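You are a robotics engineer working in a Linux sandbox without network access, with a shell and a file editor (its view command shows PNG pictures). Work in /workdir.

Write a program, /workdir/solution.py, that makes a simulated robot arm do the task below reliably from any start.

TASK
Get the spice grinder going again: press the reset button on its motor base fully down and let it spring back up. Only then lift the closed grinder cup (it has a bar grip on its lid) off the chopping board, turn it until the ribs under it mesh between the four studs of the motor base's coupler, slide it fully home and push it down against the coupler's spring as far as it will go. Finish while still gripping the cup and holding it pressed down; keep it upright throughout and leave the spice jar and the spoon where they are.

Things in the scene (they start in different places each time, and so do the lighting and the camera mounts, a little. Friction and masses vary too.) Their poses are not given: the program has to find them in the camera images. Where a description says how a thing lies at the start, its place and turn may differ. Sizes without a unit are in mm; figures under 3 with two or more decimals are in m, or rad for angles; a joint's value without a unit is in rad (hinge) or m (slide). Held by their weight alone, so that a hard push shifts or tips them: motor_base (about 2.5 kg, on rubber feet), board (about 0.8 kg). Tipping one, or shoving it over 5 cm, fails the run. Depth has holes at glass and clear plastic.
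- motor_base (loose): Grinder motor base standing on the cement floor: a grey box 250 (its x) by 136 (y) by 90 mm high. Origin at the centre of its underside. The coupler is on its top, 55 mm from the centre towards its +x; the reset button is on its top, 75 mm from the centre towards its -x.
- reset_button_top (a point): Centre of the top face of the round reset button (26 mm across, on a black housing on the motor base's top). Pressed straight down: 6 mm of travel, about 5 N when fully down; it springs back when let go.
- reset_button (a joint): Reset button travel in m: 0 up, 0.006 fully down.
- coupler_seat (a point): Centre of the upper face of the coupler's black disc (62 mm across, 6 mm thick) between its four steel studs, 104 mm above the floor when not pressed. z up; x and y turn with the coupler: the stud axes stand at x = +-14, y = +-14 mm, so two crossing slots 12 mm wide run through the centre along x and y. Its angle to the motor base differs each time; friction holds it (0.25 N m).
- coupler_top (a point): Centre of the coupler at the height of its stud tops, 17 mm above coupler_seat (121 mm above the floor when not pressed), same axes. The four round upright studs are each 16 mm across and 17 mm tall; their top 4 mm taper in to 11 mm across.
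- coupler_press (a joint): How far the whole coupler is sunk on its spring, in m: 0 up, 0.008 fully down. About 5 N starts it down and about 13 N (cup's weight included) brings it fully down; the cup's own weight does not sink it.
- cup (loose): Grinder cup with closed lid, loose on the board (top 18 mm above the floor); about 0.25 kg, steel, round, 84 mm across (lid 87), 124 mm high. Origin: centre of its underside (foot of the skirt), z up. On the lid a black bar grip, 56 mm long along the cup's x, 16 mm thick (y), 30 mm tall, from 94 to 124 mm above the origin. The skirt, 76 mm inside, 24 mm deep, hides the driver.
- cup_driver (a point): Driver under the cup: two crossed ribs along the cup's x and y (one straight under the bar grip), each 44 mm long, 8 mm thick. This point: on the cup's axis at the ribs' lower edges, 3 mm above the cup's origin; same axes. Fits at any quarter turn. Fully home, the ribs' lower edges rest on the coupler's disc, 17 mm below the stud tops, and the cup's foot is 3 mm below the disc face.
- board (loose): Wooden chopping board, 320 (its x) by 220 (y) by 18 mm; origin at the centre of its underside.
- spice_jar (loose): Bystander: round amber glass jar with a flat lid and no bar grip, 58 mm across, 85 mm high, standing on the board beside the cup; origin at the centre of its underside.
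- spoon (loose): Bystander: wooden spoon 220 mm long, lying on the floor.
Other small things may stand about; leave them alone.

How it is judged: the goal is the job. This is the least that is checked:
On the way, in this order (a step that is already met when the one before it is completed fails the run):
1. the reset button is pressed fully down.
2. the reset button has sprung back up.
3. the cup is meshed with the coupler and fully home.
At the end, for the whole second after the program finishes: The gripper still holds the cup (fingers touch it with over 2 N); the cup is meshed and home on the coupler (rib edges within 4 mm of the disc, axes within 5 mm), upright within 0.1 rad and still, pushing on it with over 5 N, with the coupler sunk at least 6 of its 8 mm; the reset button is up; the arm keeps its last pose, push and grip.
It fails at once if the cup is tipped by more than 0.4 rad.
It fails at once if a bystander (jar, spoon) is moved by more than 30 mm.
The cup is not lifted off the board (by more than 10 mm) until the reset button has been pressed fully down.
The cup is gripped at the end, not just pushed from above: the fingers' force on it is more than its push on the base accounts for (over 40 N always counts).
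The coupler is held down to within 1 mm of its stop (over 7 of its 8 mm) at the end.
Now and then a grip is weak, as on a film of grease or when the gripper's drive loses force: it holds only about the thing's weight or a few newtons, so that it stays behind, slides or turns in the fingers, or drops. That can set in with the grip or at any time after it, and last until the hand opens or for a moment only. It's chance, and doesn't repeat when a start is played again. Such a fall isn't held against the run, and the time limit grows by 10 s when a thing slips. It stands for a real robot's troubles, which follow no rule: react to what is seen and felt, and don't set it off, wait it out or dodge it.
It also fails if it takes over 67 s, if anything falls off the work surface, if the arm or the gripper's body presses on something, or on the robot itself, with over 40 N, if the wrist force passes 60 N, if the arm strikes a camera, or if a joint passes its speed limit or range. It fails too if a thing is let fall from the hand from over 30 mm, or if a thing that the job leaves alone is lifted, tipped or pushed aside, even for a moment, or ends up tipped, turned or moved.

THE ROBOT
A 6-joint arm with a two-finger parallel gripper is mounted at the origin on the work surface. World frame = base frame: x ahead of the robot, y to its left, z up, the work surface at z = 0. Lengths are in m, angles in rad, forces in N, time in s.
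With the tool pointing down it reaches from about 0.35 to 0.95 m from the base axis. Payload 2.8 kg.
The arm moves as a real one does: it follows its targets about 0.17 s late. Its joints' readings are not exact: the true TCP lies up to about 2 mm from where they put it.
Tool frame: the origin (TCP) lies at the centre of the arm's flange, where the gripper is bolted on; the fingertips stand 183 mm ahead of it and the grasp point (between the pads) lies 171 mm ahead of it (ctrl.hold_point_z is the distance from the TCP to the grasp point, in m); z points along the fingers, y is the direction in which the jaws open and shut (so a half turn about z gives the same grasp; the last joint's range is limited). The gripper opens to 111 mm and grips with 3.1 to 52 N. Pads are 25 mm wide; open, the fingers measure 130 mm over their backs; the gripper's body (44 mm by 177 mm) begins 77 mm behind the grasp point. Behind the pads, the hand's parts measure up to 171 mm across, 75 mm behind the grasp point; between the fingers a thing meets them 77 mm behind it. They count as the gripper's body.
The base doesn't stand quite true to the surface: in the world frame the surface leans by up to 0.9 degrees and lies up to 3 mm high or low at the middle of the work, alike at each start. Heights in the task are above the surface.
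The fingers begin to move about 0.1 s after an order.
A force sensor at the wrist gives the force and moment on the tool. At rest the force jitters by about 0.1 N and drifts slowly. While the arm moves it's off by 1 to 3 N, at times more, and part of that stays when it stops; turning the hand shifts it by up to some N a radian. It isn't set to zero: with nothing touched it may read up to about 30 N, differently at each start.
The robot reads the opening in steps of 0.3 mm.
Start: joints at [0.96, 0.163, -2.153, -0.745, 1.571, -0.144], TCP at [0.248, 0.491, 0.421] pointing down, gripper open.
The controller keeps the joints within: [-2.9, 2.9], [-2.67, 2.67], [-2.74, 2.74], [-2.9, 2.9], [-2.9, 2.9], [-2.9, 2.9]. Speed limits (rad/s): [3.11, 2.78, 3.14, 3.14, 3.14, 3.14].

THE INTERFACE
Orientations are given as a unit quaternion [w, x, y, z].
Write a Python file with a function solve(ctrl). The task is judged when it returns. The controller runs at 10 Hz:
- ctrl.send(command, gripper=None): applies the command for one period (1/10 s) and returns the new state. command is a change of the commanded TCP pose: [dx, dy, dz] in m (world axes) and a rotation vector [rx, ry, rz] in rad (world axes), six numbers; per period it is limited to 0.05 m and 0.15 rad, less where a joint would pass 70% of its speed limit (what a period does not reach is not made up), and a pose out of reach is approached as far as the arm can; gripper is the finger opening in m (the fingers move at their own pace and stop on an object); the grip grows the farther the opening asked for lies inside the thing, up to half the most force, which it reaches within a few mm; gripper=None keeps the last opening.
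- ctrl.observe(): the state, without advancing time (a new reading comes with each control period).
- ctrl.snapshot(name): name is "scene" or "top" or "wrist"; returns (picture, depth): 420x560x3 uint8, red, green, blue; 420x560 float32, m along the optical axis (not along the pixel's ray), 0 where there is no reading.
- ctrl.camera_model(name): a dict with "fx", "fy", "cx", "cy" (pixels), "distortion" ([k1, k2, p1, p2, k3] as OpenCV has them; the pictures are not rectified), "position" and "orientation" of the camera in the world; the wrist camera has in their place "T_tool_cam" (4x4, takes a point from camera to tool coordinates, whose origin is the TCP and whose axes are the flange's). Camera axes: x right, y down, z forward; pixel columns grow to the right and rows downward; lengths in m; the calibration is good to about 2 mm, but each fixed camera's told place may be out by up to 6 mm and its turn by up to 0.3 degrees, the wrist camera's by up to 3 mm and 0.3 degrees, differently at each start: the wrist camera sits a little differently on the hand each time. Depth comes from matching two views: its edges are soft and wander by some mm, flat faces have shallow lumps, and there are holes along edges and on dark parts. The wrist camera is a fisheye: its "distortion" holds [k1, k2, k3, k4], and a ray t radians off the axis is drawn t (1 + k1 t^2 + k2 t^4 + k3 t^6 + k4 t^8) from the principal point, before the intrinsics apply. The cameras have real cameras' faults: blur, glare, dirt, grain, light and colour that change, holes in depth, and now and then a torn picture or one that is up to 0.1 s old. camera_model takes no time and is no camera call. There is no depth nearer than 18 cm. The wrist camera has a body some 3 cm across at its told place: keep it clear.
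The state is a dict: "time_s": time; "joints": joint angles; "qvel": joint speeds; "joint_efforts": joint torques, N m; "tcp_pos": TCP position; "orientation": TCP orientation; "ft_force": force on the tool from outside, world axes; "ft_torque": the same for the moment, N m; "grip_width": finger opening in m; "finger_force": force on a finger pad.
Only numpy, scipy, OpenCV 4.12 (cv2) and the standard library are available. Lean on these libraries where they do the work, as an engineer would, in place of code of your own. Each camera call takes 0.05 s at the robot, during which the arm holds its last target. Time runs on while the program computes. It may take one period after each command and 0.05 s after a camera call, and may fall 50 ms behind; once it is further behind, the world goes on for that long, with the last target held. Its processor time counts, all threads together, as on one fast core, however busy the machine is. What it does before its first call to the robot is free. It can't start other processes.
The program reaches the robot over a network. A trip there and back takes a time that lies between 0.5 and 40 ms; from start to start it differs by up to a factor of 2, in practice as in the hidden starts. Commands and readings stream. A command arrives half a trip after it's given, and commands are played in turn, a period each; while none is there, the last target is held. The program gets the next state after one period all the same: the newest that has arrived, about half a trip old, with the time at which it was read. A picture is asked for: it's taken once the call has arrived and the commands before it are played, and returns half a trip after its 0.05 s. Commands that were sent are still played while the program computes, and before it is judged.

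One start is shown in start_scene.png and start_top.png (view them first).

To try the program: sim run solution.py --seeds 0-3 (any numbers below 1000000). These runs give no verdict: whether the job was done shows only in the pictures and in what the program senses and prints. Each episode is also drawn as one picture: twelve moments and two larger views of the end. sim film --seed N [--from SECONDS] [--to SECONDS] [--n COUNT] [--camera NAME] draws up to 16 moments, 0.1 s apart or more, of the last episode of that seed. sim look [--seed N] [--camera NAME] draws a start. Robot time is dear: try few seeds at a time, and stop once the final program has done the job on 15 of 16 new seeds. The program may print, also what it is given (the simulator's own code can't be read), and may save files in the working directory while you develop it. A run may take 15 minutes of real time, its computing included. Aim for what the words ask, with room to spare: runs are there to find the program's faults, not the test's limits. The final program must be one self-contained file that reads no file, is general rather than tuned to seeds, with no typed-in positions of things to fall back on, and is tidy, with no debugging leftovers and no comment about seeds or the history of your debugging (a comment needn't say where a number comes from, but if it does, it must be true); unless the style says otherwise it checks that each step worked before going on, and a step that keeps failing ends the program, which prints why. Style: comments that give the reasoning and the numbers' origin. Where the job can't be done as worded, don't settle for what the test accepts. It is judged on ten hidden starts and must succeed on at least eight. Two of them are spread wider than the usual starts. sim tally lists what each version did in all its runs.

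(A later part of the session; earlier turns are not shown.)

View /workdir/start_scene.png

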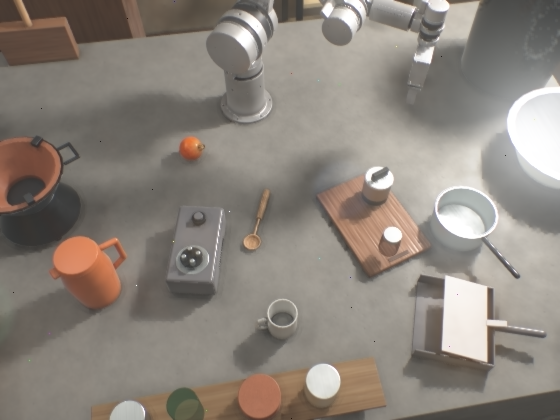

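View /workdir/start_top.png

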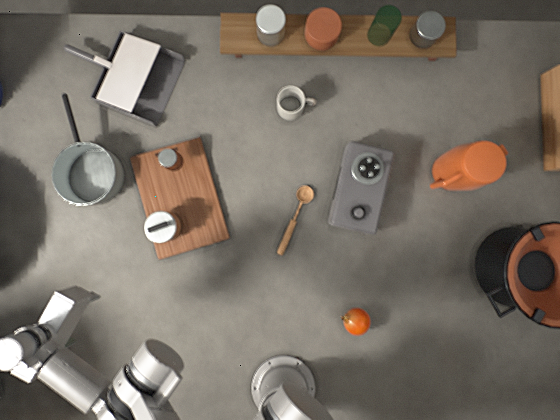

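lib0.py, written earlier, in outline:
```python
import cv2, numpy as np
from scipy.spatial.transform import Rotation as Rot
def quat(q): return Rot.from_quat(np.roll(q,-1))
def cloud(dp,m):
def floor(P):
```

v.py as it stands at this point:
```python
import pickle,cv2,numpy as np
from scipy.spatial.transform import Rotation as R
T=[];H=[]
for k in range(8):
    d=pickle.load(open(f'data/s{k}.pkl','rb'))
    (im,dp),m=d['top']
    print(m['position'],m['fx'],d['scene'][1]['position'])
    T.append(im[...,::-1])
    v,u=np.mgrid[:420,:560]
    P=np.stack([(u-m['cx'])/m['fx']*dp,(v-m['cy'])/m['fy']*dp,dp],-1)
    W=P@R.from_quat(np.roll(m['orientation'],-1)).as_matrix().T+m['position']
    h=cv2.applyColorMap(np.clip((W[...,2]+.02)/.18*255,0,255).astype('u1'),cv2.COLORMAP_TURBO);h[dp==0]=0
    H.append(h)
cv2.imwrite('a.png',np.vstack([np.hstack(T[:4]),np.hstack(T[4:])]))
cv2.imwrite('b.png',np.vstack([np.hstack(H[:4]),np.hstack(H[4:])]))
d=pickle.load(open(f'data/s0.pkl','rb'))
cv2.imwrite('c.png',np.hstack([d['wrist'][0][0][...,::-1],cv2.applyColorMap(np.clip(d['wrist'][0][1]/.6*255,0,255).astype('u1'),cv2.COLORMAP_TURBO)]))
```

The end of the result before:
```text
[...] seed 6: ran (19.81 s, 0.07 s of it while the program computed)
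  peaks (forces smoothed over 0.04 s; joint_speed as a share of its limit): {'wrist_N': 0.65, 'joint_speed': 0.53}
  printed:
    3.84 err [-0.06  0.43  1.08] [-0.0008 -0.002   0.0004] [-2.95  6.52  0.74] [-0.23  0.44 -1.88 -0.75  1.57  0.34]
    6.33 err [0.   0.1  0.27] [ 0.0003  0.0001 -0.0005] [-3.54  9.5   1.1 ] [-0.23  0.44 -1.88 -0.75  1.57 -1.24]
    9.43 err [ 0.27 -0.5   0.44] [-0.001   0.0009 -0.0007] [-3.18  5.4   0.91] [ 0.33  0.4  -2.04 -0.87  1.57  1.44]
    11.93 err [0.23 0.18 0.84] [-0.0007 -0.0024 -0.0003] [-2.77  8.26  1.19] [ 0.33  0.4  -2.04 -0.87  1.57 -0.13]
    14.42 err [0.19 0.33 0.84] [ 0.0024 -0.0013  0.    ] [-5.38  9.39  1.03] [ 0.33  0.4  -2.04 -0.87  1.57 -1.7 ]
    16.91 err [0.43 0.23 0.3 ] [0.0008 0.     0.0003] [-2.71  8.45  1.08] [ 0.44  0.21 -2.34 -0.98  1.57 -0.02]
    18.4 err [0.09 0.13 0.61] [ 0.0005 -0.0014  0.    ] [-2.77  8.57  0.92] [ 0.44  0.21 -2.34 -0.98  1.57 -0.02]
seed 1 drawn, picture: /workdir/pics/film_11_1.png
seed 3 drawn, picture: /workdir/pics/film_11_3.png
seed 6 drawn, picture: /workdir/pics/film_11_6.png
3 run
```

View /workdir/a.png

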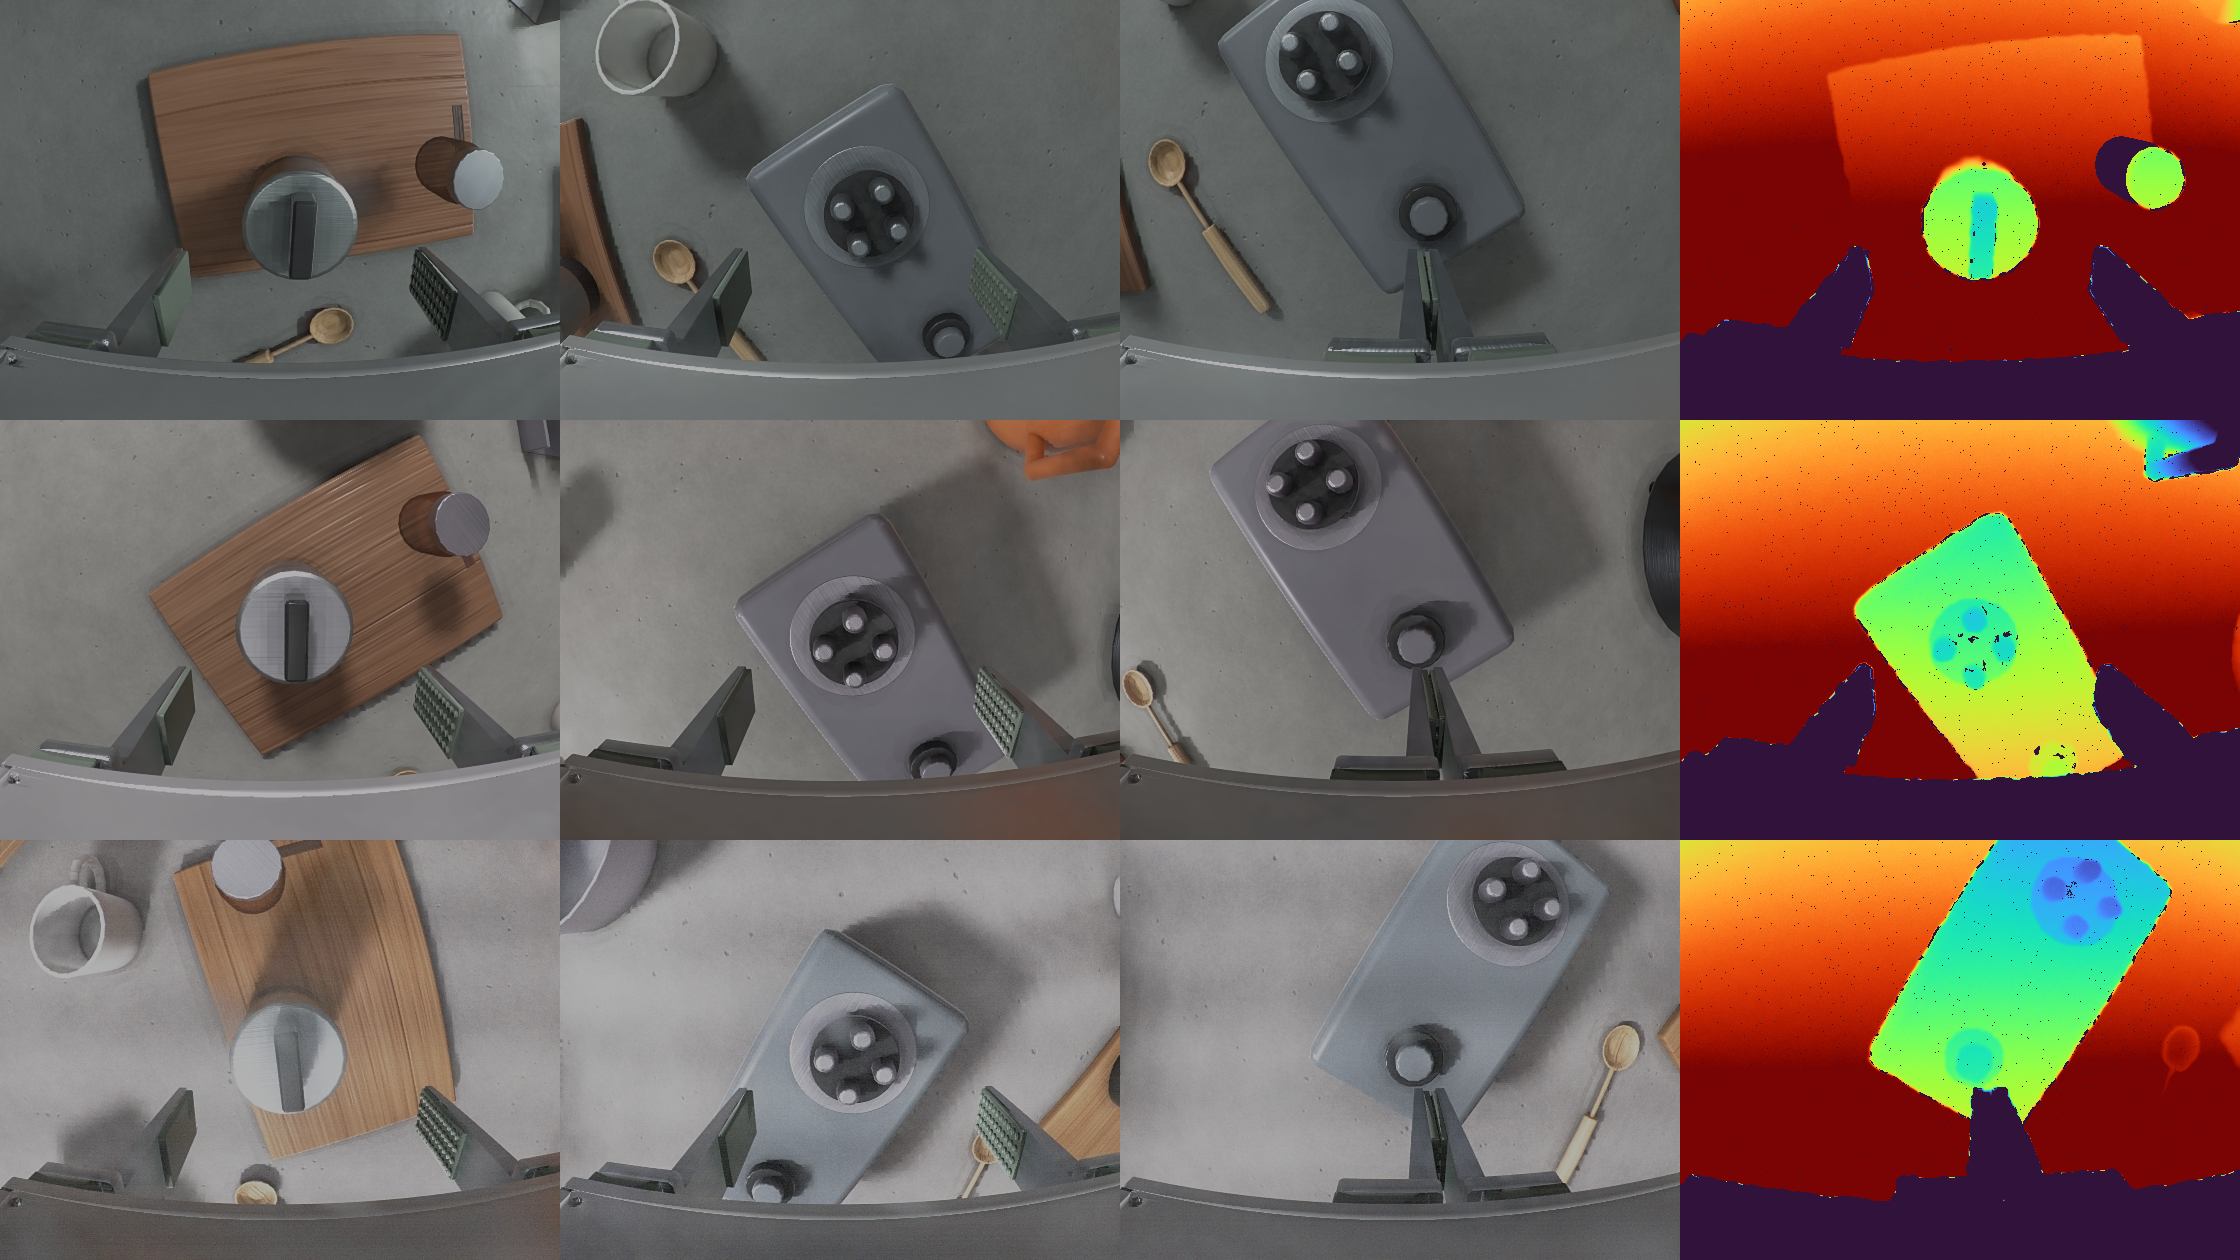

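```bash
cd /workdir; cat > v3.py <<'E'
import pickle,cv2,numpy as np,sys
from lib0 import *
np.set_printoptions(precision=2,suppress=True,linewidth=200)
def pose(st,m):
    T=np.eye(4);T[:3,:3]=quat(st['orientation']).as_matrix();T[:3,3]=st['tcp_pos'];return T@m['T_tool_cam']
def K(m): return np.array([[m['fx'],0,m['cx']],[0,m['fy'],m['cy']],[0,0,1]])
def proj(P,T,m):
    C=(P-T[:3,3])@T[:3,:3]
    return cv2.fisheye.projectPoints(C.reshape(-1,1,3),np.zeros(3),np.zeros(3),K(m),m['distortion'])[0].reshape(P.shape[:-1]+(2,)).astype('f4')
def wcloud(dp,T,m):
    v,u=np.nonzero(dp>0); r=cv2.fisheye.undistortPoints(np.c_[u,v].astype('f8')[:,None],K(m),m['distortion'])[:,0]
    return (np.c_[r,np.ones(len(r))]*dp[v,u][:,None])@T[:3,:3].T+T[:3,3]
if __name__=='__main__':
  rows=[]
  for k in range(3):
    o,views,log=pickle.load(open(f'data/w{k}.pkl','rb'))
    a=[];b=[]
    ce,ax=o['base']
    for tag,st,(im,dp),m in views[:6]:
        T=pose(st,m); c,z={'cup':(o['cup'][0],.142),'coupler':(ce+.055*ax,.121),'button':(ce-.075*ax,.11)}[tag]
        g=(np.arange(360)-180)/3000; X,Y=np.meshgrid(c[0]+g,c[1]+g)
        W=wcloud(dp,T,m); s=np.linalg.norm(W[:,:2]-c,axis=1); Q=W[s<.06]
        hh,e=np.histogram(Q[:,2]*1000,np.arange(80,160,1)); from scipy.signal import find_peaks
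        print(k,tag,e[find_peaks(hh,prominence=40)[0]]+.5, 'floor',(o['floor']@[*c,1])*1000)
        uv=proj(np.dstack([X,Y,X*0+z+.002]),T,m); a.append(cv2.remap(im[...,::-1],uv,None,cv2.INTER_CUBIC))
        H=np.zeros((120,120)); ij=np.clip(((Q[:,:2]-c)*1000+60).astype(int),0,119); np.maximum.at(H,(ij[:,1],ij[:,0]),Q[:,2])
        b.append(cv2.resize(cv2.applyColorMap(np.clip((H-z+.04)/.05*255,0,255).astype('u1'),cv2.COLORMAP_TURBO),None,fx=3,fy=3,interpolation=0))
    rows+=[np.hstack(a),np.hstack(b)]
  cv2.imwrite('a.png',np.vstack(rows))
  for s in log[20:60]: print(s['time_s'],s['tcp_pos']*1000,s['ft_force'],s['ft_torque'])
  for s in log[-14:]: print(s['time_s'],s['tcp_pos']*1000,s['grip_width']*1000,s['finger_force'])
E
python3 v3.py
```

View /workdir/a.png

```text
0 cup [112.5 142.5] floor 1.6254833211199935
0 cup [112.5 142.5] floor 1.6254833211199935
0 coupler [ 90.5 103.5 120.5] floor -1.2005095010596527
0 coupler [ 90.5 104.5 120.5] floor -1.2005095010596527
0 coupler [ 90.5 104.5 120.5] floor -1.2005095010596527
0 button [ 89.5 100.5 111.5] floor -2.060735928016159
1 cup [112.5 142.5] floor 5.672038842667894
1 cup [112.5 142.5] floor 5.672038842667894
1 coupler [ 90.5 104.5 121.5] floor 6.374315601814118
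1 coupler [ 90.5 104.5 121.5] floor 6.374315601814118
1 coupler [ 90.5 104.5 121.5] floor 6.374315601814118
1 button [ 89.5 101.5 111.5] floor 5.707058227029507
2 cup [114.5 143.5] floor 0.8738138024312584
2 cup [113.5 143.5] floor 0.8738138024312584
2 coupler [ 92.5 106.5 123.5] floor -0.3378266759116993
2 coupler [ 92.5 106.5 123.5] floor -0.3378266759116993
2 coupler [ 92.5 106.5 123.5] floor -0.3378266759116993
2 button [ 91.5 103.5 113.5] floor -1.2043092997678388
2.2417 [506.61 129.98 399.79] [-2.83  7.27  0.68] [ 0.2   0.09 -0.23]
2.3417 [525.43 104.26 398.69] [-2.87  8.25  0.95] [ 0.2   0.09 -0.25]
2.4417 [543.62  79.51 398.11] [-3.13  6.79  0.99] [ 0.19  0.11 -0.25]
2.5417 [560.89  55.98 397.55] [-1.4   6.15  2.58] [ 0.19  0.1  -0.27]
2.6417 [576.83  33.89 396.03] [-1.85  7.15  1.14] [ 0.18  0.1  -0.27]
2.7417 [591.56  13.5  394.71] [-1.95  7.33  0.26] [ 0.17  0.11 -0.26]
2.8417 [604.92  -5.01 393.51] [-3.08  6.43  1.49] [ 0.18  0.13 -0.27]
2.9417 [616.77 -21.46 392.43] [-3.46  5.82 -0.32] [ 0.17  0.11 -0.26]
3.0417 [627.   -35.67 391.48] [-3.09  7.54  1.06] [ 0.18  0.1  -0.28]
3.1417 [636.21 -47.46 390.35] [-2.17  8.5   1.67] [ 0.17  0.11 -0.26]
3.2417 [644.11 -56.63 388.52] [-2.42  6.84  1.75] [ 0.17  0.12 -0.26]
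3.3417 [649.67 -63.16 386.61] [-2.49  7.52  1.38] [ 0.17  0.11 -0.26]
3.4417 [652.97 -67.07 385.72] [-2.48  6.98  1.35] [ 0.16  0.11 -0.27]
3.5417 [654.42 -68.71 385.71] [-2.75  6.27  0.68] [ 0.16  0.11 -0.26]
3.6417 [654.9  -69.1  386.06] [-3.    6.58  0.91] [ 0.18  0.11 -0.25]
3.7417 [655.09 -69.19 386.24] [-2.97  6.65  0.9 ] [ 0.18  0.14 -0.26]
3.8417 [655.19 -69.29 386.08] [-2.95  6.52  0.74] [ 0.19  0.12 -0.27]
4.0333 [655.29 -69.48 385.7 ] [-2.93  6.8   0.72] [ 0.19  0.12 -0.27]
4.1333 [655.31 -69.54 385.65] [-2.86  6.85  0.75] [ 0.2   0.1  -0.27]
4.2333 [655.32 -69.57 385.65] [-2.58  6.86  1.02] [ 0.19  0.11 -0.26]
4.3333 [655.32 -69.58 385.64] [-2.75  7.14  1.46] [ 0.18  0.12 -0.27]
4.4333 [655.32 -69.58 385.63] [-2.7   7.34  1.43] [ 0.18  0.12 -0.28]
4.5333 [655.32 -69.59 385.63] [-3.45  7.04  1.18] [ 0.19  0.12 -0.27]
4.6333 [655.32 -69.6  385.62] [-3.11  7.22  1.41] [ 0.19  0.11 -0.28]
4.7333 [655.32 -69.6  385.62] [-2.86  7.65  1.63] [ 0.19  0.11 -0.27]
4.8333 [655.32 -69.61 385.61] [-1.87  7.58  0.98] [ 0.2   0.1  -0.24]
4.9333 [655.32 -69.61 385.63] [-2.15  8.16  1.52] [ 0.19  0.1  -0.25]
5.0333 [655.32 -69.63 385.62] [-2.31  8.3   1.5 ] [ 0.21  0.1  -0.22]
5.1333 [655.32 -69.64 385.62] [-1.82  8.    0.11] [ 0.22  0.09 -0.21]
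5.2333 [655.32 -69.65 385.61] [-3.02  8.26  0.26] [ 0.21  0.09 -0.17]
5.3333 [655.32 -69.65 385.62] [-3.08  9.04  0.17] [ 0.23  0.1  -0.16]
5.4333 [655.32 -69.66 385.61] [-2.4   8.8   0.81] [ 0.21  0.09 -0.11]
5.5333 [655.32 -69.67 385.62] [-3.24  9.09  1.83] [ 0.23  0.1  -0.09]
5.6333 [655.31 -69.67 385.61] [-2.8   9.54  1.42] [ 0.22  0.1  -0.06]
5.7333 [655.31 -69.67 385.61] [-3.68  9.43  1.39] [ 0.23  0.1  -0.05]
5.8333 [655.32 -69.67 385.62] [-3.75  9.01  1.01] [ 0.23  0.09 -0.02]
5.9333 [655.31 -69.68 385.62] [-3.65  9.37  1.29] [ 0.23  0.1  -0.01]
6.0333 [655.24 -69.66 385.28] [-3.65  9.61  0.91] [0.26 0.09 0.  ]
6.1333 [655.24 -69.66 385.27] [-3.58  9.51  1.31] [ 0.23  0.1  -0.01]
6.2333 [655.24 -69.66 385.28] [-3.49  9.56  1.25] [ 0.23  0.09 -0.01]
17.1 [418.83 284.27 364.48] 110.94 0.0
17.2 [418.77 284.25 364.53] 107.58599999999998 0.0
17.3 [418.74 284.24 364.57] 96.74999999999999 0.0
17.4 [418.72 284.24 364.59] 84.624 0.0
17.5 [418.71 284.23 364.59] 72.24 0.0
17.6 [418.71 284.23 364.61] 59.855999999999995 0.0
17.7 [418.71 284.23 364.61] 47.73 0.0
17.8 [418.71 284.23 364.61] 35.346 0.0
17.9 [418.71 284.22 364.61] 22.962 0.0
18.0 [418.71 284.23 364.62] 10.835999999999999 0.0
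18.1 [418.71 284.22 364.62] 1.5479999999999998 0.0
18.2 [418.71 284.22 364.61] 0.516 0.0
18.3 [418.71 284.23 364.61] 0.516 0.0
18.4 [418.71 284.22 364.61] 0.516 0.0
```

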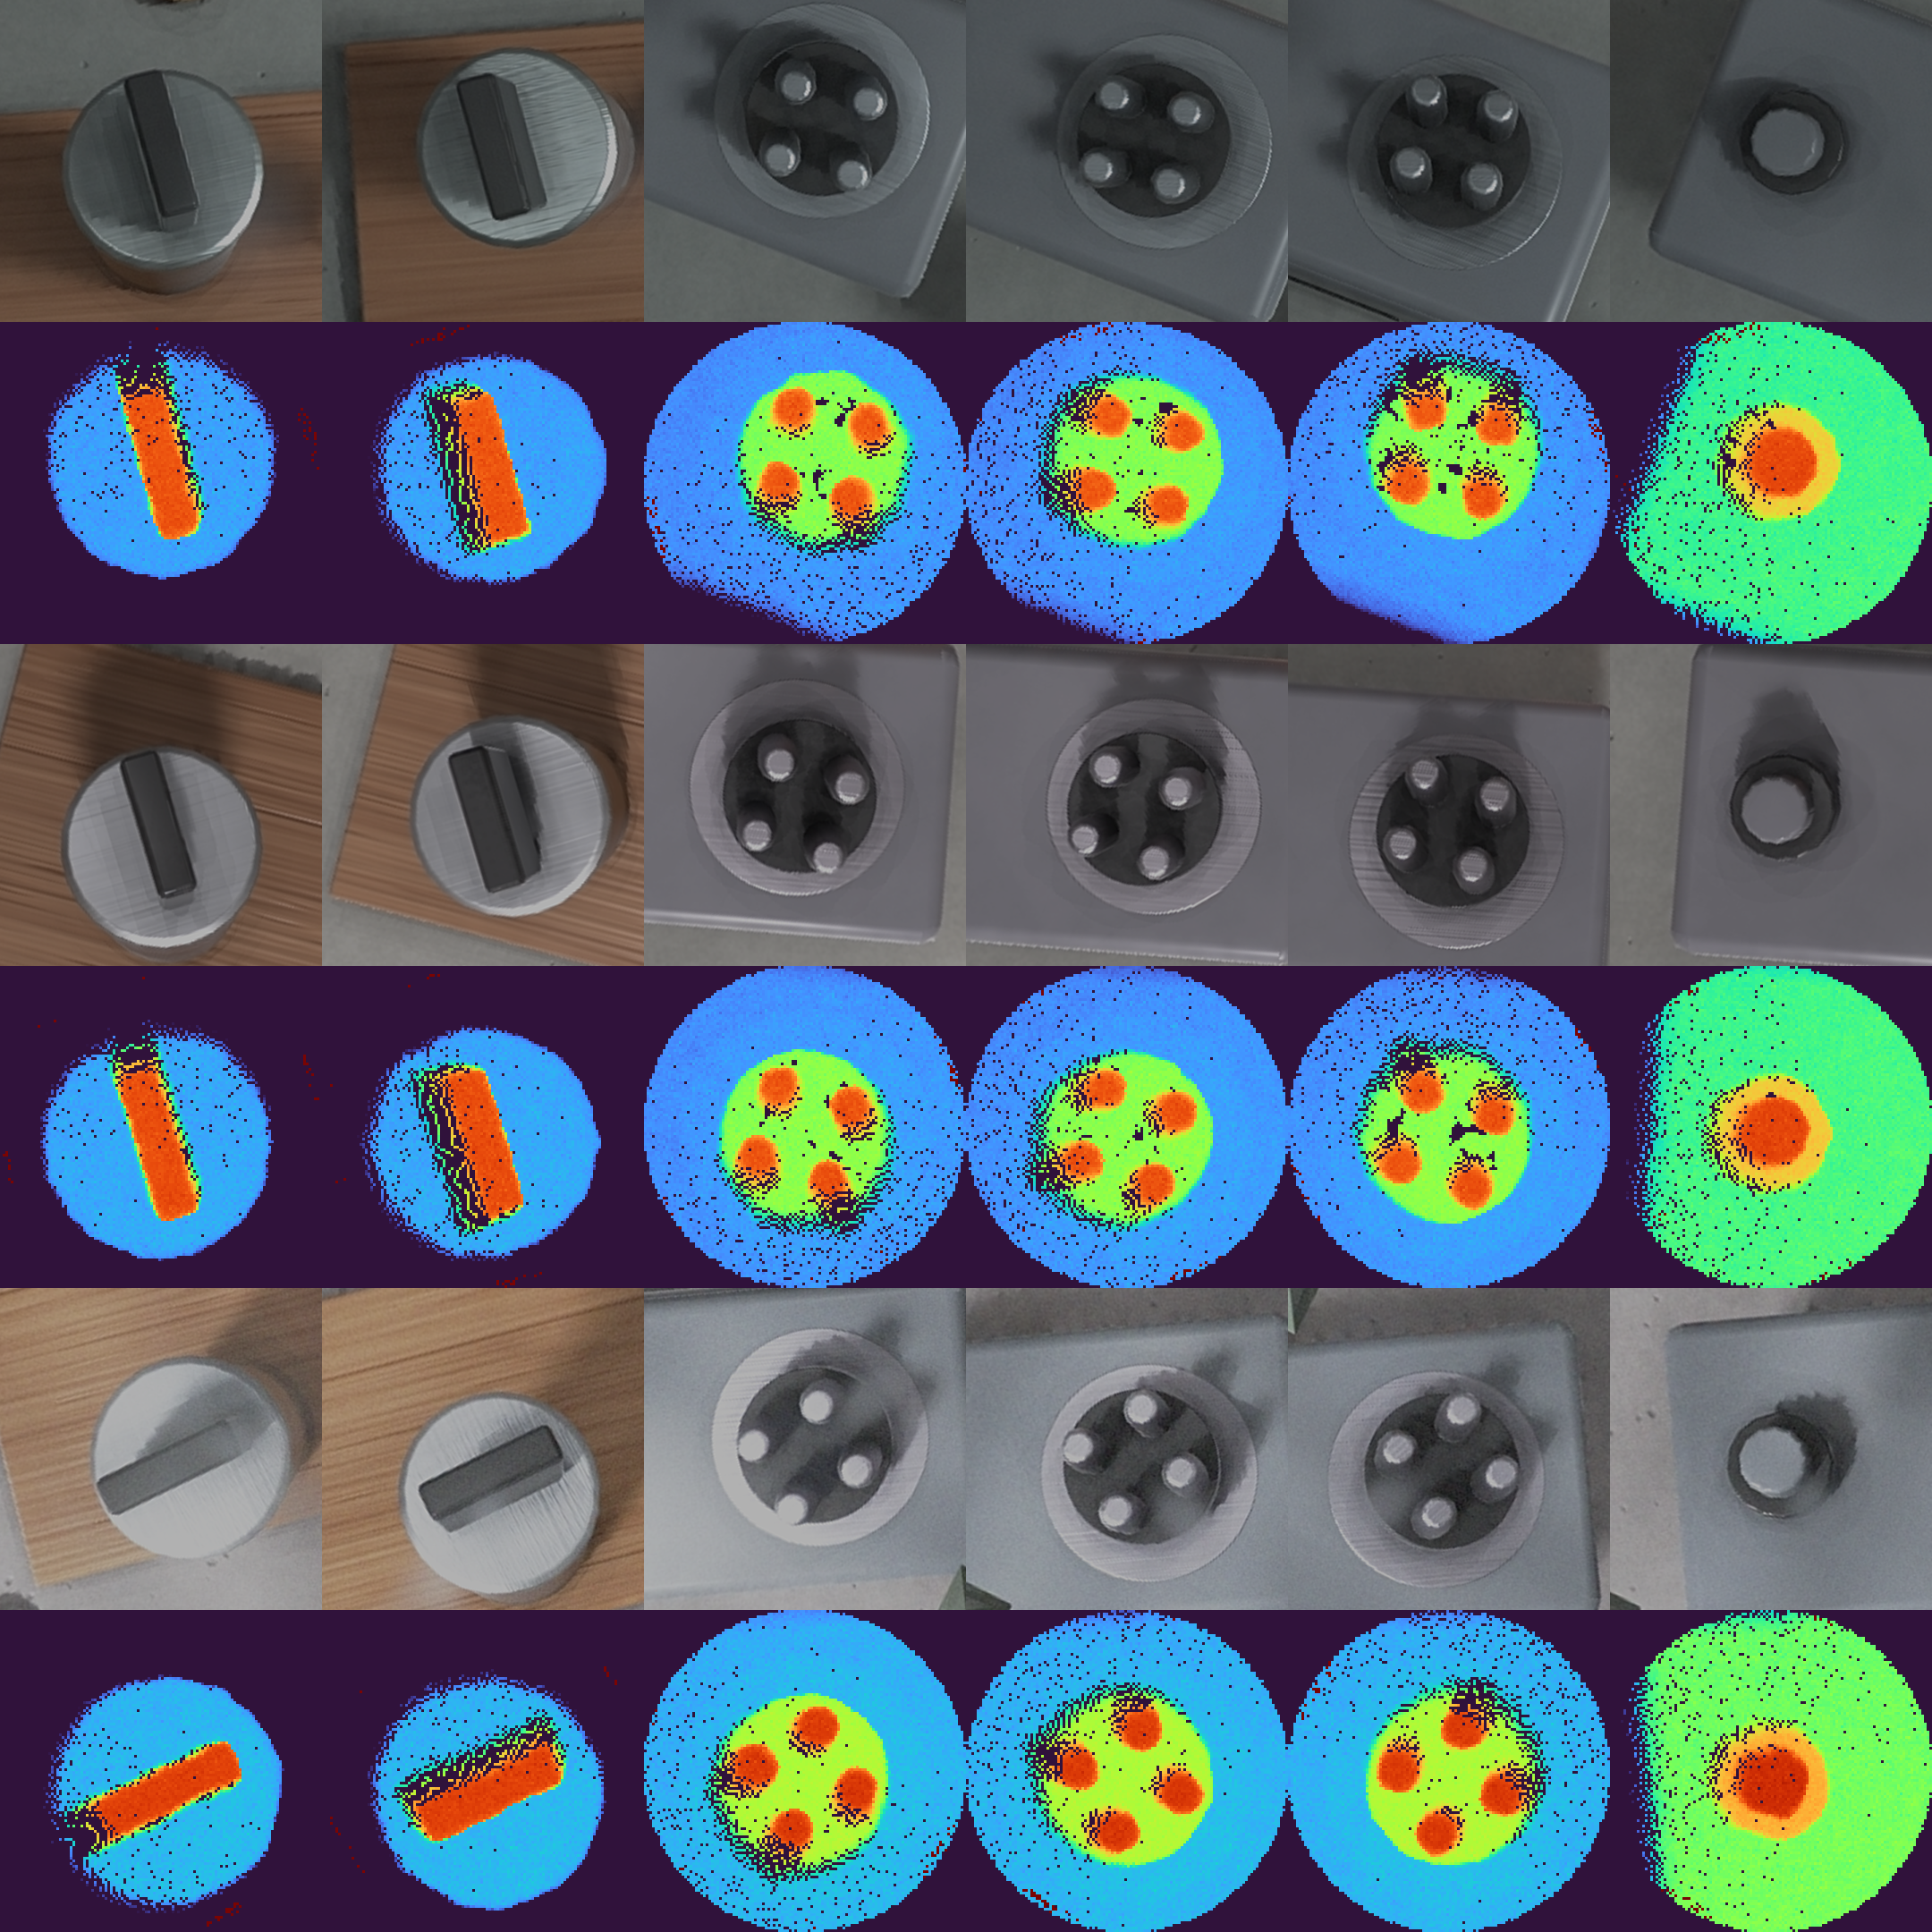

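```bash
cd /workdir; cat > p_vision.py <<'E'
import cv2
import numpy as np
from scipy.ndimage import map_coordinates
from scipy.spatial.transform import Rotation

# ---- Sizes from the task description (m) ----
BASE_SIZE = (0.250, 0.136)
BASE_HEIGHT = 0.090
COUPLER_X, BUTTON_X = 0.055, -0.075     # along the base, from its centre
BUTTON_RADIUS, BUTTON_TRAVEL = 0.013, 0.006
STUD_TOP, STUD_HEIGHT = 0.121, 0.017
STUD_CIRCLE = 0.014 * np.sqrt(2)        # stud axes at (+-14, +-14) mm
COUPLER_TRAVEL = 0.008
LID_RADIUS = 0.0435
LID_HEIGHT = 0.094                      # above the cup's foot
LID_TO_RIBS = LID_HEIGHT - 0.003
BAR_HEIGHT, BAR_THICKNESS = 0.030, 0.016
FINGERTIP = 0.183                       # ahead of the flange
BUTTON_RISE = 0.022                     # over the base's top; measured in wrist depth

UP = np.array([0.0, 0.0, 1.0])


class Failure(Exception):
    """A step did not work and cannot usefully be tried again."""


def rotation(wxyz):
    return Rotation.from_quat(np.roll(wxyz, -1))


def heading(angle):
    return np.array([np.cos(angle), np.sin(angle)])


def azimuth(point):
    return np.arctan2(point[1], point[0])


def nearest_turn(angle, period, near):
    """The angle + k * period that lies closest to `near`."""
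    return near + (angle - near + period / 2) % period - period / 2


def camera_matrix(model):
    return np.array([[model["fx"], 0, model["cx"]], [0, model["fy"], model["cy"]], [0, 0, 1]])


def back_project(depth, model, fisheye, stride=1):
    """Camera-frame points of the pixels that have a depth reading."""
    rows, cols = np.nonzero(depth[::stride, ::stride] > 0)
    rows, cols = rows * stride, cols * stride
    undistort = cv2.fisheye.undistortPoints if fisheye else cv2.undistortPoints
    pixels = np.c_[cols, rows].astype(float)[:, None]
    rays = undistort(pixels, camera_matrix(model), np.asarray(model["distortion"], float))[:, 0]
    return np.c_[rays, np.ones(len(rays))] * depth[rows, cols][:, None]


def within(points, centre, radius):
    return points[np.linalg.norm(points[:, :2] - centre[:2], axis=1) < radius]


def long_axis(xy):
    """Direction (mod pi) of an elongated patch, and its length and width were it a rectangle."""
    spread, axes = np.linalg.eigh(np.cov(xy.T))
    return azimuth(axes[:, 1]), *np.sqrt(12 * np.abs(spread[::-1]))


def blobs(points, cell):
    """Split points into the patches they form from above, dropping specks and thin walls."""
    if len(points) == 0:
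        return []
    index = ((points[:, :2] - points[:, :2].min(0)) / cell).astype(int) + 4
    mask = np.zeros(index.max(0) + 5, np.uint8)
    mask[tuple(index.T)] = 1
    mask = cv2.morphologyEx(mask, cv2.MORPH_CLOSE, np.ones((3, 3)))
    mask = cv2.morphologyEx(mask, cv2.MORPH_OPEN, np.ones((5, 5)))
    count, labels = cv2.connectedComponents(mask)
    label = labels[tuple(index.T)]
    return [points[label == i] for i in range(1, count) if np.sum(label == i) > 30]


def outline(points):
    """Centre, length, width and direction of the smallest rectangle round the points."""
    centre, (a, b), degrees = cv2.minAreaRect((points[:, :2] * 1000).astype(np.float32))
    angle = np.radians(degrees if a >= b else degrees + 90)
    return np.array(centre) / 1000, max(a, b) / 1000, min(a, b) / 1000, angle


# ---- Coarse search in a fixed camera (3 mm a pixel; good to about 1 cm) ----

def survey(ctrl, name):
    """Points within the arm's reach as (x, y, height above the fitted floor)."""
    model = ctrl.camera_model(name)
    points = back_project(ctrl.snapshot(name)[1], model, fisheye=False)
    points = rotation(model["orientation"]).apply(points) + model["position"]
    reach = np.linalg.norm(points[:, :2], axis=1)
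    points = points[(reach > 0.2) & (reach < 1.0) & (points[:, 0] > 0)]
    sample = points[::7]
    design = np.c_[sample[:, :2], np.ones(len(sample))]
    plane = np.zeros(3)
    for band in (0.04, 0.015, 0.01, 0.007, 0.005):
        floor = np.abs(design @ plane - sample[:, 2]) < band
        plane = np.linalg.lstsq(design[floor], sample[floor, 2], rcond=None)[0]
    points[:, 2] -= points[:, :2] @ plane[:2] + plane[2]
    return points


def find_base(points):
    """Rough coupler and button tops, or None. The base is the one flat 250 x 136 patch at 90 mm."""
    for patch in blobs(points[np.abs(points[:, 2] - BASE_HEIGHT - 0.012) < 0.027], 0.004):
        centre, length, width, angle = outline(patch)
        top = np.median(patch[:, 2])
        if np.abs(np.subtract((length, width), BASE_SIZE)).max() > 0.025 or abs(top - BASE_HEIGHT) > 0.01:
            continue
        # The coupler's end stands higher on average (about 17 mm against the button's 5).
        axis = max((heading(angle), -heading(angle)),
                   key=lambda a: np.sum(within(patch, centre + COUPLER_X * a, 0.03)[:, 2] - top))
        return (np.r_[centre + COUPLER_X * axis, STUD_TOP],
                np.r_[centre + BUTTON_X * axis, BASE_HEIGHT + BUTTON_RISE])
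    return None


def find_cup(points):
    """Rough lid centre and bar direction of a cup on the board or floor, or None."""
    for patch in blobs(points[np.abs(points[:, 2] - 0.118) < 0.04], 0.004):
        centre, length, width, _ = outline(patch)
        lid = np.median(patch[:, 2])
        bar = within(patch[patch[:, 2] > lid + BAR_HEIGHT / 2], centre, 0.035)
        if width < 0.065 or length > 0.11 or len(bar) < 25:
            continue
        angle, bar_length, bar_width = long_axis(bar[:, :2])
        if bar_length > 1.8 * bar_width:
            return np.r_[centre, lid], angle
    return None


# ---- Fine measurement in the wrist camera ----

class WristView:
    """One wrist picture, taken at rest, with its depth as world points."""

    def __init__(self, picture, depth, model, state, offset):
        self.model = model
        self.tool = rotation(state["orientation"])
        self.flange = state["tcp_pos"]
        mount = np.asarray(model["T_tool_cam"])
        self.axes = self.tool.as_matrix() @ mount[:3, :3]
        self.origin = self.flange + self.tool.apply(mount[:3, 3] + offset)
        self.points = back_project(depth, model, fisheye=True, stride=2) @ self.axes.T + self.origin
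        self.grey = cv2.GaussianBlur(picture.mean(axis=2).astype(np.float32), (0, 0), 0.8)

    def brightness(self, points):
        local = ((points - self.origin) @ self.axes).reshape(-1, 1, 3)
        pixels = cv2.fisheye.projectPoints(local, np.zeros(3), np.zeros(3), camera_matrix(self.model),
                                           np.asarray(self.model["distortion"], float))[0][:, 0]
        return map_coordinates(self.grey, pixels.T[::-1], order=1, mode="nearest").reshape(points.shape[:-1])

    def fit_circle(self, centre, radius, bright_inside, search=0.004):
        """Centre of the level circle with the strongest edge near `centre`.

        Depth edges wander by some mm, so depth only says where to look and the picture gives the
        place. The square root keeps a short glint from outvoting the rest of the rim.
        """
        spokes = np.c_[heading(np.linspace(0, 2 * np.pi, 48, endpoint=False)).T, np.zeros(48)]
        for span, count in ((search, 11), (search / 5, 7)):
            steps = np.linspace(-span, span, count)
            trials = centre + np.stack(np.meshgrid(steps, steps, [0.0]), -1).reshape(-1, 1, 3)
            edge = (self.brightness(trials + (radius - 0.001) * spokes)
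                    - self.brightness(trials + (radius + 0.001) * spokes))
            votes = np.sqrt(np.abs(edge)) * (np.sign(edge) if bright_inside else 1)
            centre = trials[np.argmax(votes.sum(axis=1)), 0]
        return centre


def base_top(view, near):
    """Height of the base's top, from the ring round the coupler or the button."""
    ring = within(view.points, near, 0.06)
    ring = ring[np.abs(ring[:, 2] - BASE_HEIGHT) < 0.012]
    return np.median(ring[:, 2]) if len(ring) > 300 else None


def measure_coupler(view, near):
    """Centre of the stud tops and the slots' direction (mod a quarter turn), or None."""
    top = base_top(view, near)
    if top is None:
        return None
    height = top + STUD_TOP - BASE_HEIGHT
    raised = within(view.points, near, 0.05)
    disc = raised[np.abs(raised[:, 2] - height + STUD_HEIGHT / 2) < STUD_HEIGHT / 2 + 0.004]
    studs = disc[disc[:, 2] > height - 0.007]
    if len(studs) < 60:
        return None
    centre = outline(max(blobs(disc, 0.002), key=len, default=disc))[0]
    diagonal = np.angle(np.sum(np.exp(4j * azimuth((studs[:, :2] - centre).T)))) / 4
    arms = np.exp(1j * np.pi / 2 * np.arange(4))
    # A stud's bright top and taper end about 6.5 mm from its axis (11 to 16 mm across).
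    guesses = centre + STUD_CIRCLE * heading(diagonal + np.angle(arms)).T
    found = np.array([complex(*view.fit_circle(np.r_[g, height], 0.0065, True, 0.005)[:2]) for g in guesses])
    middle, spoke = found.mean(), np.mean(found / arms)
    misfit = np.abs(found - middle - STUD_CIRCLE * arms * spoke / abs(spoke))
    if misfit.max() > 0.0015:           # not the known square: a torn picture or a false edge
        return None
    return np.array([middle.real, middle.imag, height]), np.angle(spoke) + np.pi / 4


def measure_button(view, near):
    """Centre of the button's top and how far it stands over the base's top, or None."""
    top = base_top(view, near)
    if top is None:
        return None
    raised = within(view.points, near, 0.035)
    # The housing ends 11 mm over the base's top (measured); a pressed button still stands above it.
    cap = raised[np.abs(raised[:, 2] - top - 0.020) < 0.006]
    if len(cap) < 80:
        return None
    guess = np.median(cap, axis=0)
    centre = view.fit_circle(guess, BUTTON_RADIUS, True)
    if len(within(cap, centre, BUTTON_RADIUS + 0.003)) < 0.8 * len(cap):
        return None
    return centre, centre[2] - top


def measure_cup(view, near):
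    """Centre of the lid's top and the bar's direction (mod pi) of an upright cup, or None."""
    around = within(view.points, near, 0.075)
    around = around[np.abs(around[:, 2] - near[2] - 0.012) < 0.03]
    core = within(around, near, 0.035)
    if len(core) < 300:
        return None
    height = np.percentile(core[:, 2], 30)      # the bar covers under half of the core
    bar = within(around[np.abs(around[:, 2] - height - BAR_HEIGHT) < 0.008], near, 0.055)
    top = blobs(around[around[:, 2] > height - 0.005], 0.002)
    if len(bar) < 60 or not top:
        return None
    centre, length, width, _ = outline(max(top, key=len))
    angle, bar_length, bar_width = long_axis(bar[:, :2])
    if width < 0.075 or length > 0.10 or bar_length < 2 * bar_width:
        return None
    centre = view.fit_circle(np.r_[centre, height - 0.001], LID_RADIUS, False)
    if np.linalg.norm(centre[:2] - bar[:, :2].mean(0)) > 0.005:
        return None
    return np.r_[centre[:2], height], angle
E
cat > t1.py <<'E'
from p_vision import *
import pickle,time
np.set_printoptions(precision=2,suppress=True,linewidth=200)
for k in range(8):
    d=pickle.load(open(f'data/s{k}.pkl','rb'))
    class C:
        camera_model=staticmethod(lambda n:d[n][1]); snapshot=staticmethod(lambda n:d[n][0])
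    for n in ('top','scene'):
        t=time.time();P=survey(C,n);b=find_base(P);c=find_cup(P)
        print(k,n,b and np.r_[b]*1000,c and (c[0]*1000,round(c[1]%np.pi,2)),round(time.time()-t,2))
for k in range(3):
    o,views,log=pickle.load(open(f'data/w{k}.pkl','rb'));ce,ax=o['base']
    for tag,st,(im,dp),m in views[:6]:
        t=time.time();v=WristView(im,dp,m,st,np.zeros(3))
        r={'cup':lambda:measure_cup(v,np.r_[o['cup'][0],.112]),'coupler':lambda:measure_coupler(v,ce+.055*ax),'button':lambda:measure_button(v,ce-.075*ax)}[tag]()
        print(k,tag,r and (r[0]*1000,round(r[1]%(np.pi/2),3)),round(time.time()-t,3))
E
python3 t1.py
```

```text
0 top [669.53 179.17 121.   549.24 228.45 112.  ] (array([ 422.11, -159.99,  110.93]), np.float64(2.87)) 0.06
0 scene [662.12 179.42 121.   541.18 227.09 112.  ] (array([ 407.97, -160.79,  109.68]), np.float64(2.97)) 0.04
1 top [ 639.07 -130.4   121.    517.71 -177.01  112.  ] (array([596.8 , 231.  , 109.85]), np.float64(1.19)) 0.04
1 scene [ 648.29 -140.37  121.    527.29 -187.91  112.  ] (array([599.41, 226.61, 112.22]), np.float64(1.27)) 0.04
2 top [ 587.23 -313.08  121.    457.44 -320.47  112.  ] (array([462.07, 279.53, 110.85]), np.float64(1.27)) 0.04
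2 scene [ 590.81 -307.13  121.    461.16 -316.55  112.  ] (array([471.93, 277.78, 110.98]), np.float64(1.39)) 0.04
3 top [528.29  98.23 121.   405.57 141.12 112.  ] (array([ 585.38, -207.63,  114.05]), np.float64(2.99)) 0.03
3 scene [523.86 104.49 121.   400.06 144.16 112.  ] (array([ 577.31, -201.29,  110.13]), np.float64(2.88)) 0.03
4 top [ 520.25 -357.79  121.    393.07 -330.84  112.  ] (array([650.77, 256.31, 110.79]), np.float64(2.55)) 0.04
4 scene [ 529.62 -363.21  121.    401.55 -340.93  112.  ] (array([649.63, 252.07, 111.71]), np.float64(2.41)) 0.04
5 top [690.94  94.11 121.   569.09 139.41 112.  ] (array([ 441.32, -266.27,  112.39]), np.float64(2.77)) 0.04
5 scene [693.57  97.38 121.   571.08 140.9  112.  ] (array([ 448.66, -262.88,  111.19]), np.float64(2.75)) 0.04
6 top [547.65 271.1  121.   418.23 283.3  112.  ] (array([656.73, -65.84, 111.68]), np.float64(2.58)) 0.04
6 scene [555.76 270.24 121.   426.27 281.76 112.  ] (array([661.25, -65.78, 110.33]), np.float64(2.57)) 0.04
7 top [ 612.37 -210.77  121.    486.01 -180.23  112.  ] (array([563.41, 267.03, 112.63]), np.float64(2.13)) 0.04
7 scene [ 608.24 -205.84  121.    481.66 -176.24  112.  ] (array([564.61, 274.36, 109.62]), np.float64(2.13)) 0.04
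0 cup (array([595.8 , 225.72, 112.15]), np.float64(1.306)) 0.015
0 cup (array([599.21, 224.37, 112.32]), np.float64(1.31)) 0.016
0 coupler (array([ 647.29, -140.48,  121.28]), np.float64(0.219)) 0.02
0 coupler (array([ 644.3 , -138.8 ,  121.31]), np.float64(0.236)) 0.02
0 coupler None 0.02
0 button (array([ 523.94, -183.55,  110.87]), np.float64(0.022)) 0.013
1 cup (array([464.48, 285.13, 112.8 ]), np.float64(1.278)) 0.015
1 cup (array([461.66, 284.65, 112.82]), np.float64(1.279)) 0.014
1 coupler (array([ 585.35, -310.52,  121.62]), np.float64(0.308)) 0.02
1 coupler None 0.02
1 coupler (array([ 586.33, -308.24,  121.73]), np.float64(0.317)) 0.02
1 button (array([ 457.91, -318.12,  111.08]), np.float64(0.021)) 0.013
2 cup (array([660.54, -60.51, 113.86]), np.float64(1.126)) 0.016
2 cup (array([660.73, -58.43, 113.97]), np.float64(1.12)) 0.014
2 coupler (array([548.12, 274.56, 123.89]), np.float64(1.026)) 0.02
2 coupler None 0.02
2 coupler (array([548.11, 276.34, 123.92]), np.float64(1.019)) 0.021
2 button (array([419.72, 289.06, 113.42]), np.float64(0.021)) 0.014
```

```bash
cd /workdir; cat > p_arm.py <<'E'


# ---- Motion ----

TRAVEL_HEIGHT = 0.20    # fingertips: 58 mm over the bar on the board, and depth (18 cm on) reads it
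MIN_REACH = 0.40        # the stated 0.35 m and a margin


def pointing_down(yaw):
    return Rotation.from_euler("xz", [np.pi, yaw])


class Arm:
    """Keeps the commanded pose, as the fingertips' midpoint and the yaw of the downward hand."""

    def __init__(self, ctrl):
        self.ctrl = ctrl
        self.state = ctrl.observe()
        self.camera = ctrl.camera_model("wrist")
        self.camera_offset = np.zeros(3)    # the told mount's error, in the tool frame
        self.tip = self.state["tcp_pos"] - FINGERTIP * UP
        self.tool = rotation(self.state["orientation"])
        self.yaw = azimuth(self.tool.apply([1, 0, 0]))

    @property
    def actual_tip(self):
        return self.state["tcp_pos"] + rotation(self.state["orientation"]).apply(FINGERTIP * UP)

    def step(self, tip, yaw=None, gripper=None):
        yaw = self.yaw if yaw is None else yaw
        tool = pointing_down(yaw)
        self.state = self.ctrl.send(np.r_[tip - self.tip, (tool * self.tool.inv()).as_rotvec()], gripper)
        self.tip, self.yaw, self.tool = np.array(tip), yaw, tool

    def hold(self, periods, gripper=None):
        for _ in range(periods):
            self.step(self.tip, gripper=gripper)

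    def path(self, tip, yaw=None, speed=0.35, accel=0.8):
        """Poses, one a period, of a smooth move that swings round the arm's foot, not across it."""
        start = np.array([np.hypot(*self.tip[:2]), azimuth(self.tip), self.tip[2], self.yaw])
        end = np.array([np.hypot(*tip[:2]), azimuth(tip), tip[2], self.yaw if yaw is None else yaw])
        length, turn = np.linalg.norm(tip - self.tip), abs(end[3] - start[3])
        # Half a cosine peaks at pi/2 times its mean speed. 1.35 rad/s is under the 0.15 rad a period.
        seconds = max(np.pi / 2 * max(length / speed, turn / 1.35),
                      np.pi * np.sqrt(max(length / accel, turn / 4.0) / 2), 0.2)
        for phase in np.linspace(0, np.pi, int(np.ceil(seconds * 10)) + 1)[1:]:
            radius, bearing, height, now = start + (end - start) * (1 - np.cos(phase)) / 2
            yield np.r_[radius * heading(bearing), height], now

    def move(self, tip, yaw=None, gripper=None, **pace):
        for pose in self.path(tip, yaw, **pace):
            self.step(*pose, gripper)

    def move_to_height(self, height, **options):
        self.move(np.r_[self.tip[:2], height], **options)

    def settle(self):
        """Wait out the arm's lag, so that pictures are sharp and the force sensor is quiet."""
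        self.hold(3)
        for _ in range(8):
            before = self.actual_tip
            self.hold(1)
            if np.linalg.norm(self.actual_tip - before) < 0.0003:
                return

    def mean_force(self, periods=3):
        readings = []
        for _ in range(periods):
            self.hold(1)
            readings.append(self.state["ft_force"])
        return np.mean(readings, axis=0)

    def view(self):
        picture, depth = self.ctrl.snapshot("wrist")
        return WristView(picture, depth, self.camera, self.state, self.camera_offset)

    def look(self, measure, near, yaw, gripper=None):
        lens = pointing_down(yaw).apply(np.asarray(self.camera["T_tool_cam"])[:3, 3])
        place = near[:2] - lens[:2]
        place *= max(1.0, MIN_REACH / np.linalg.norm(place))
        self.move(np.r_[place, TRAVEL_HEIGHT], yaw, gripper)
        self.settle()
        for _ in range(3):
            found = measure(self.view(), near)
            if found is not None:
                return found
        return None
E
cat > p_try.py <<'E'

def push(arm, step, limit, floor):
    arm.settle(); zero=arm.mean_force(); mark('push')
    while arm.state['ft_force'][2]-zero[2]<limit and arm.tip[2]>floor:
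        arm.step(arm.tip-step*UP)
    arm.hold(4); mark('pushed'); return zero
def solve(ctrl):
    arm=Arm(ctrl); P=survey(ctrl,'top'); k,b=find_base(P); c,a=find_cup(P)
    az=azimuth(k)
    k1,a1=arm.look(measure_coupler,k,az+np.pi/2,0.); k2,a2=arm.look(measure_coupler,k,az-np.pi/2)
    k=(k1+k2)/2; arm.camera_offset=arm.tool.inv().apply(k-k2); print(k,a1,a2,arm.camera_offset)
    b,r=arm.look(measure_button,b,az-np.pi/2); print(b,r)
    arm.move(b+.03*UP); arm.move(b+.005*UP); push(arm,.0004,12,b[2]-.012)
    arm.move_to_height(b[2]+.005,speed=.015); arm.move_to_height(TRAVEL_HEIGHT)
    c,a=arm.look(measure_cup,c,nearest_turn(a,np.pi,azimuth(c)),.045); print(c,a)
    arm.move(c+.045*UP,nearest_turn(a,np.pi,arm.yaw)); arm.move(c+.005*UP); push(arm,.0003,3,c[2]-.006)
    arm.move_to_height(arm.tip[2]+.001); arm.hold(8,0.); mark('gripped'); arm.view()
    arm.move_to_height(arm.tip[2]+.008,speed=.02); arm.settle(); arm.hold(3); mark('lifted'); arm.view()
    arm.move_to_height(.24); arm.move(np.r_[k[:2],.24],nearest_turn(a2,np.pi/2,arm.yaw)); arm.settle(); arm.view()
    arm.move(k+(LID_TO_RIBS+.005)*UP); push(arm,.0005,20,k[2]+LID_TO_RIBS-.032); arm.view(); arm.hold(5)
E
cat > rec.py <<'E'

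import pickle,os
LOG={'states':[],'snaps':[],'marks':[]}
def mark(t): LOG['marks'].append((len(LOG['states']),t))
class Rec:
    def __init__(s,c): s.c=c; s.hold_point_z=c.hold_point_z; s.sum=c.observe()['tcp_pos'].copy()
    def observe(s): return s.c.observe()
    def camera_model(s,n): return s.c.camera_model(n)
    def send(s,cmd,gripper=None):
        st=s.c.send(cmd,gripper); s.sum=s.sum+cmd[:3]; LOG['states'].append(dict(st,cmd=s.sum,g=gripper)); return st
    def snapshot(s,n):
        r=s.c.snapshot(n); LOG['snaps'].append((n,len(LOG['states']),r,s.c.camera_model(n))); return r
_solve=solve
def solve(ctrl):
    np.set_printoptions(precision=4,suppress=True,linewidth=200)
    try: _solve(Rec(ctrl))
    finally:
        n=len([f for f in os.listdir('data') if f[0]=='r']); pickle.dump(LOG,open('data/r%d.pkl'%n,'wb')); print('log',n)
E
cat > show.py <<'E'
import pickle,sys,numpy as np
np.set_printoptions(precision=2,suppress=True,linewidth=200,floatmode='fixed')
L=pickle.load(open(f'data/r{sys.argv[1]}.pkl','rb')); a,b=float(sys.argv[2]),float(sys.argv[3])
M=dict(L['marks']); M.update({s[1]:'snap '+s[0] for s in L['snaps']})
for i,s in enumerate(L['states']):
    if a<=s['time_s']<=b: print('%.2f'%s['time_s'],'cz %.2f z %.2f'%(s['cmd'][2]*1000-183,s['tcp_pos'][2]*1000-183),(s['tcp_pos']-s['cmd'])[:2]*1000,s['ft_force'],s['ft_torque'],'w %.1f f %.1f'%(s['grip_width']*1000,s['finger_force']),M.get(i+1,''))
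E
cat p_vision.py p_arm.py p_try.py rec.py > dev.py; sim run dev.py --seeds 0
```

```text
seed 0: ran (42.83 s, 0.06 s of it while the program computed)
  peaks (forces smoothed over 0.04 s; joint_speed as a share of its limit): {'wrist_N': 26.34, 'joint_speed': 0.51}
  printed:
    [0.665  0.1801 0.1238] 1.2573833680741884 1.2658070389224831 [ 0.0011  0.0005 -0.0003]
    [0.5446 0.229  0.1134] 0.021304446061171572
    [ 0.417  -0.1608  0.1122] 2.9610812453476187
    log 0
seed 0 drawn, picture: /workdir/pics/film_12_0.png
1 run
```

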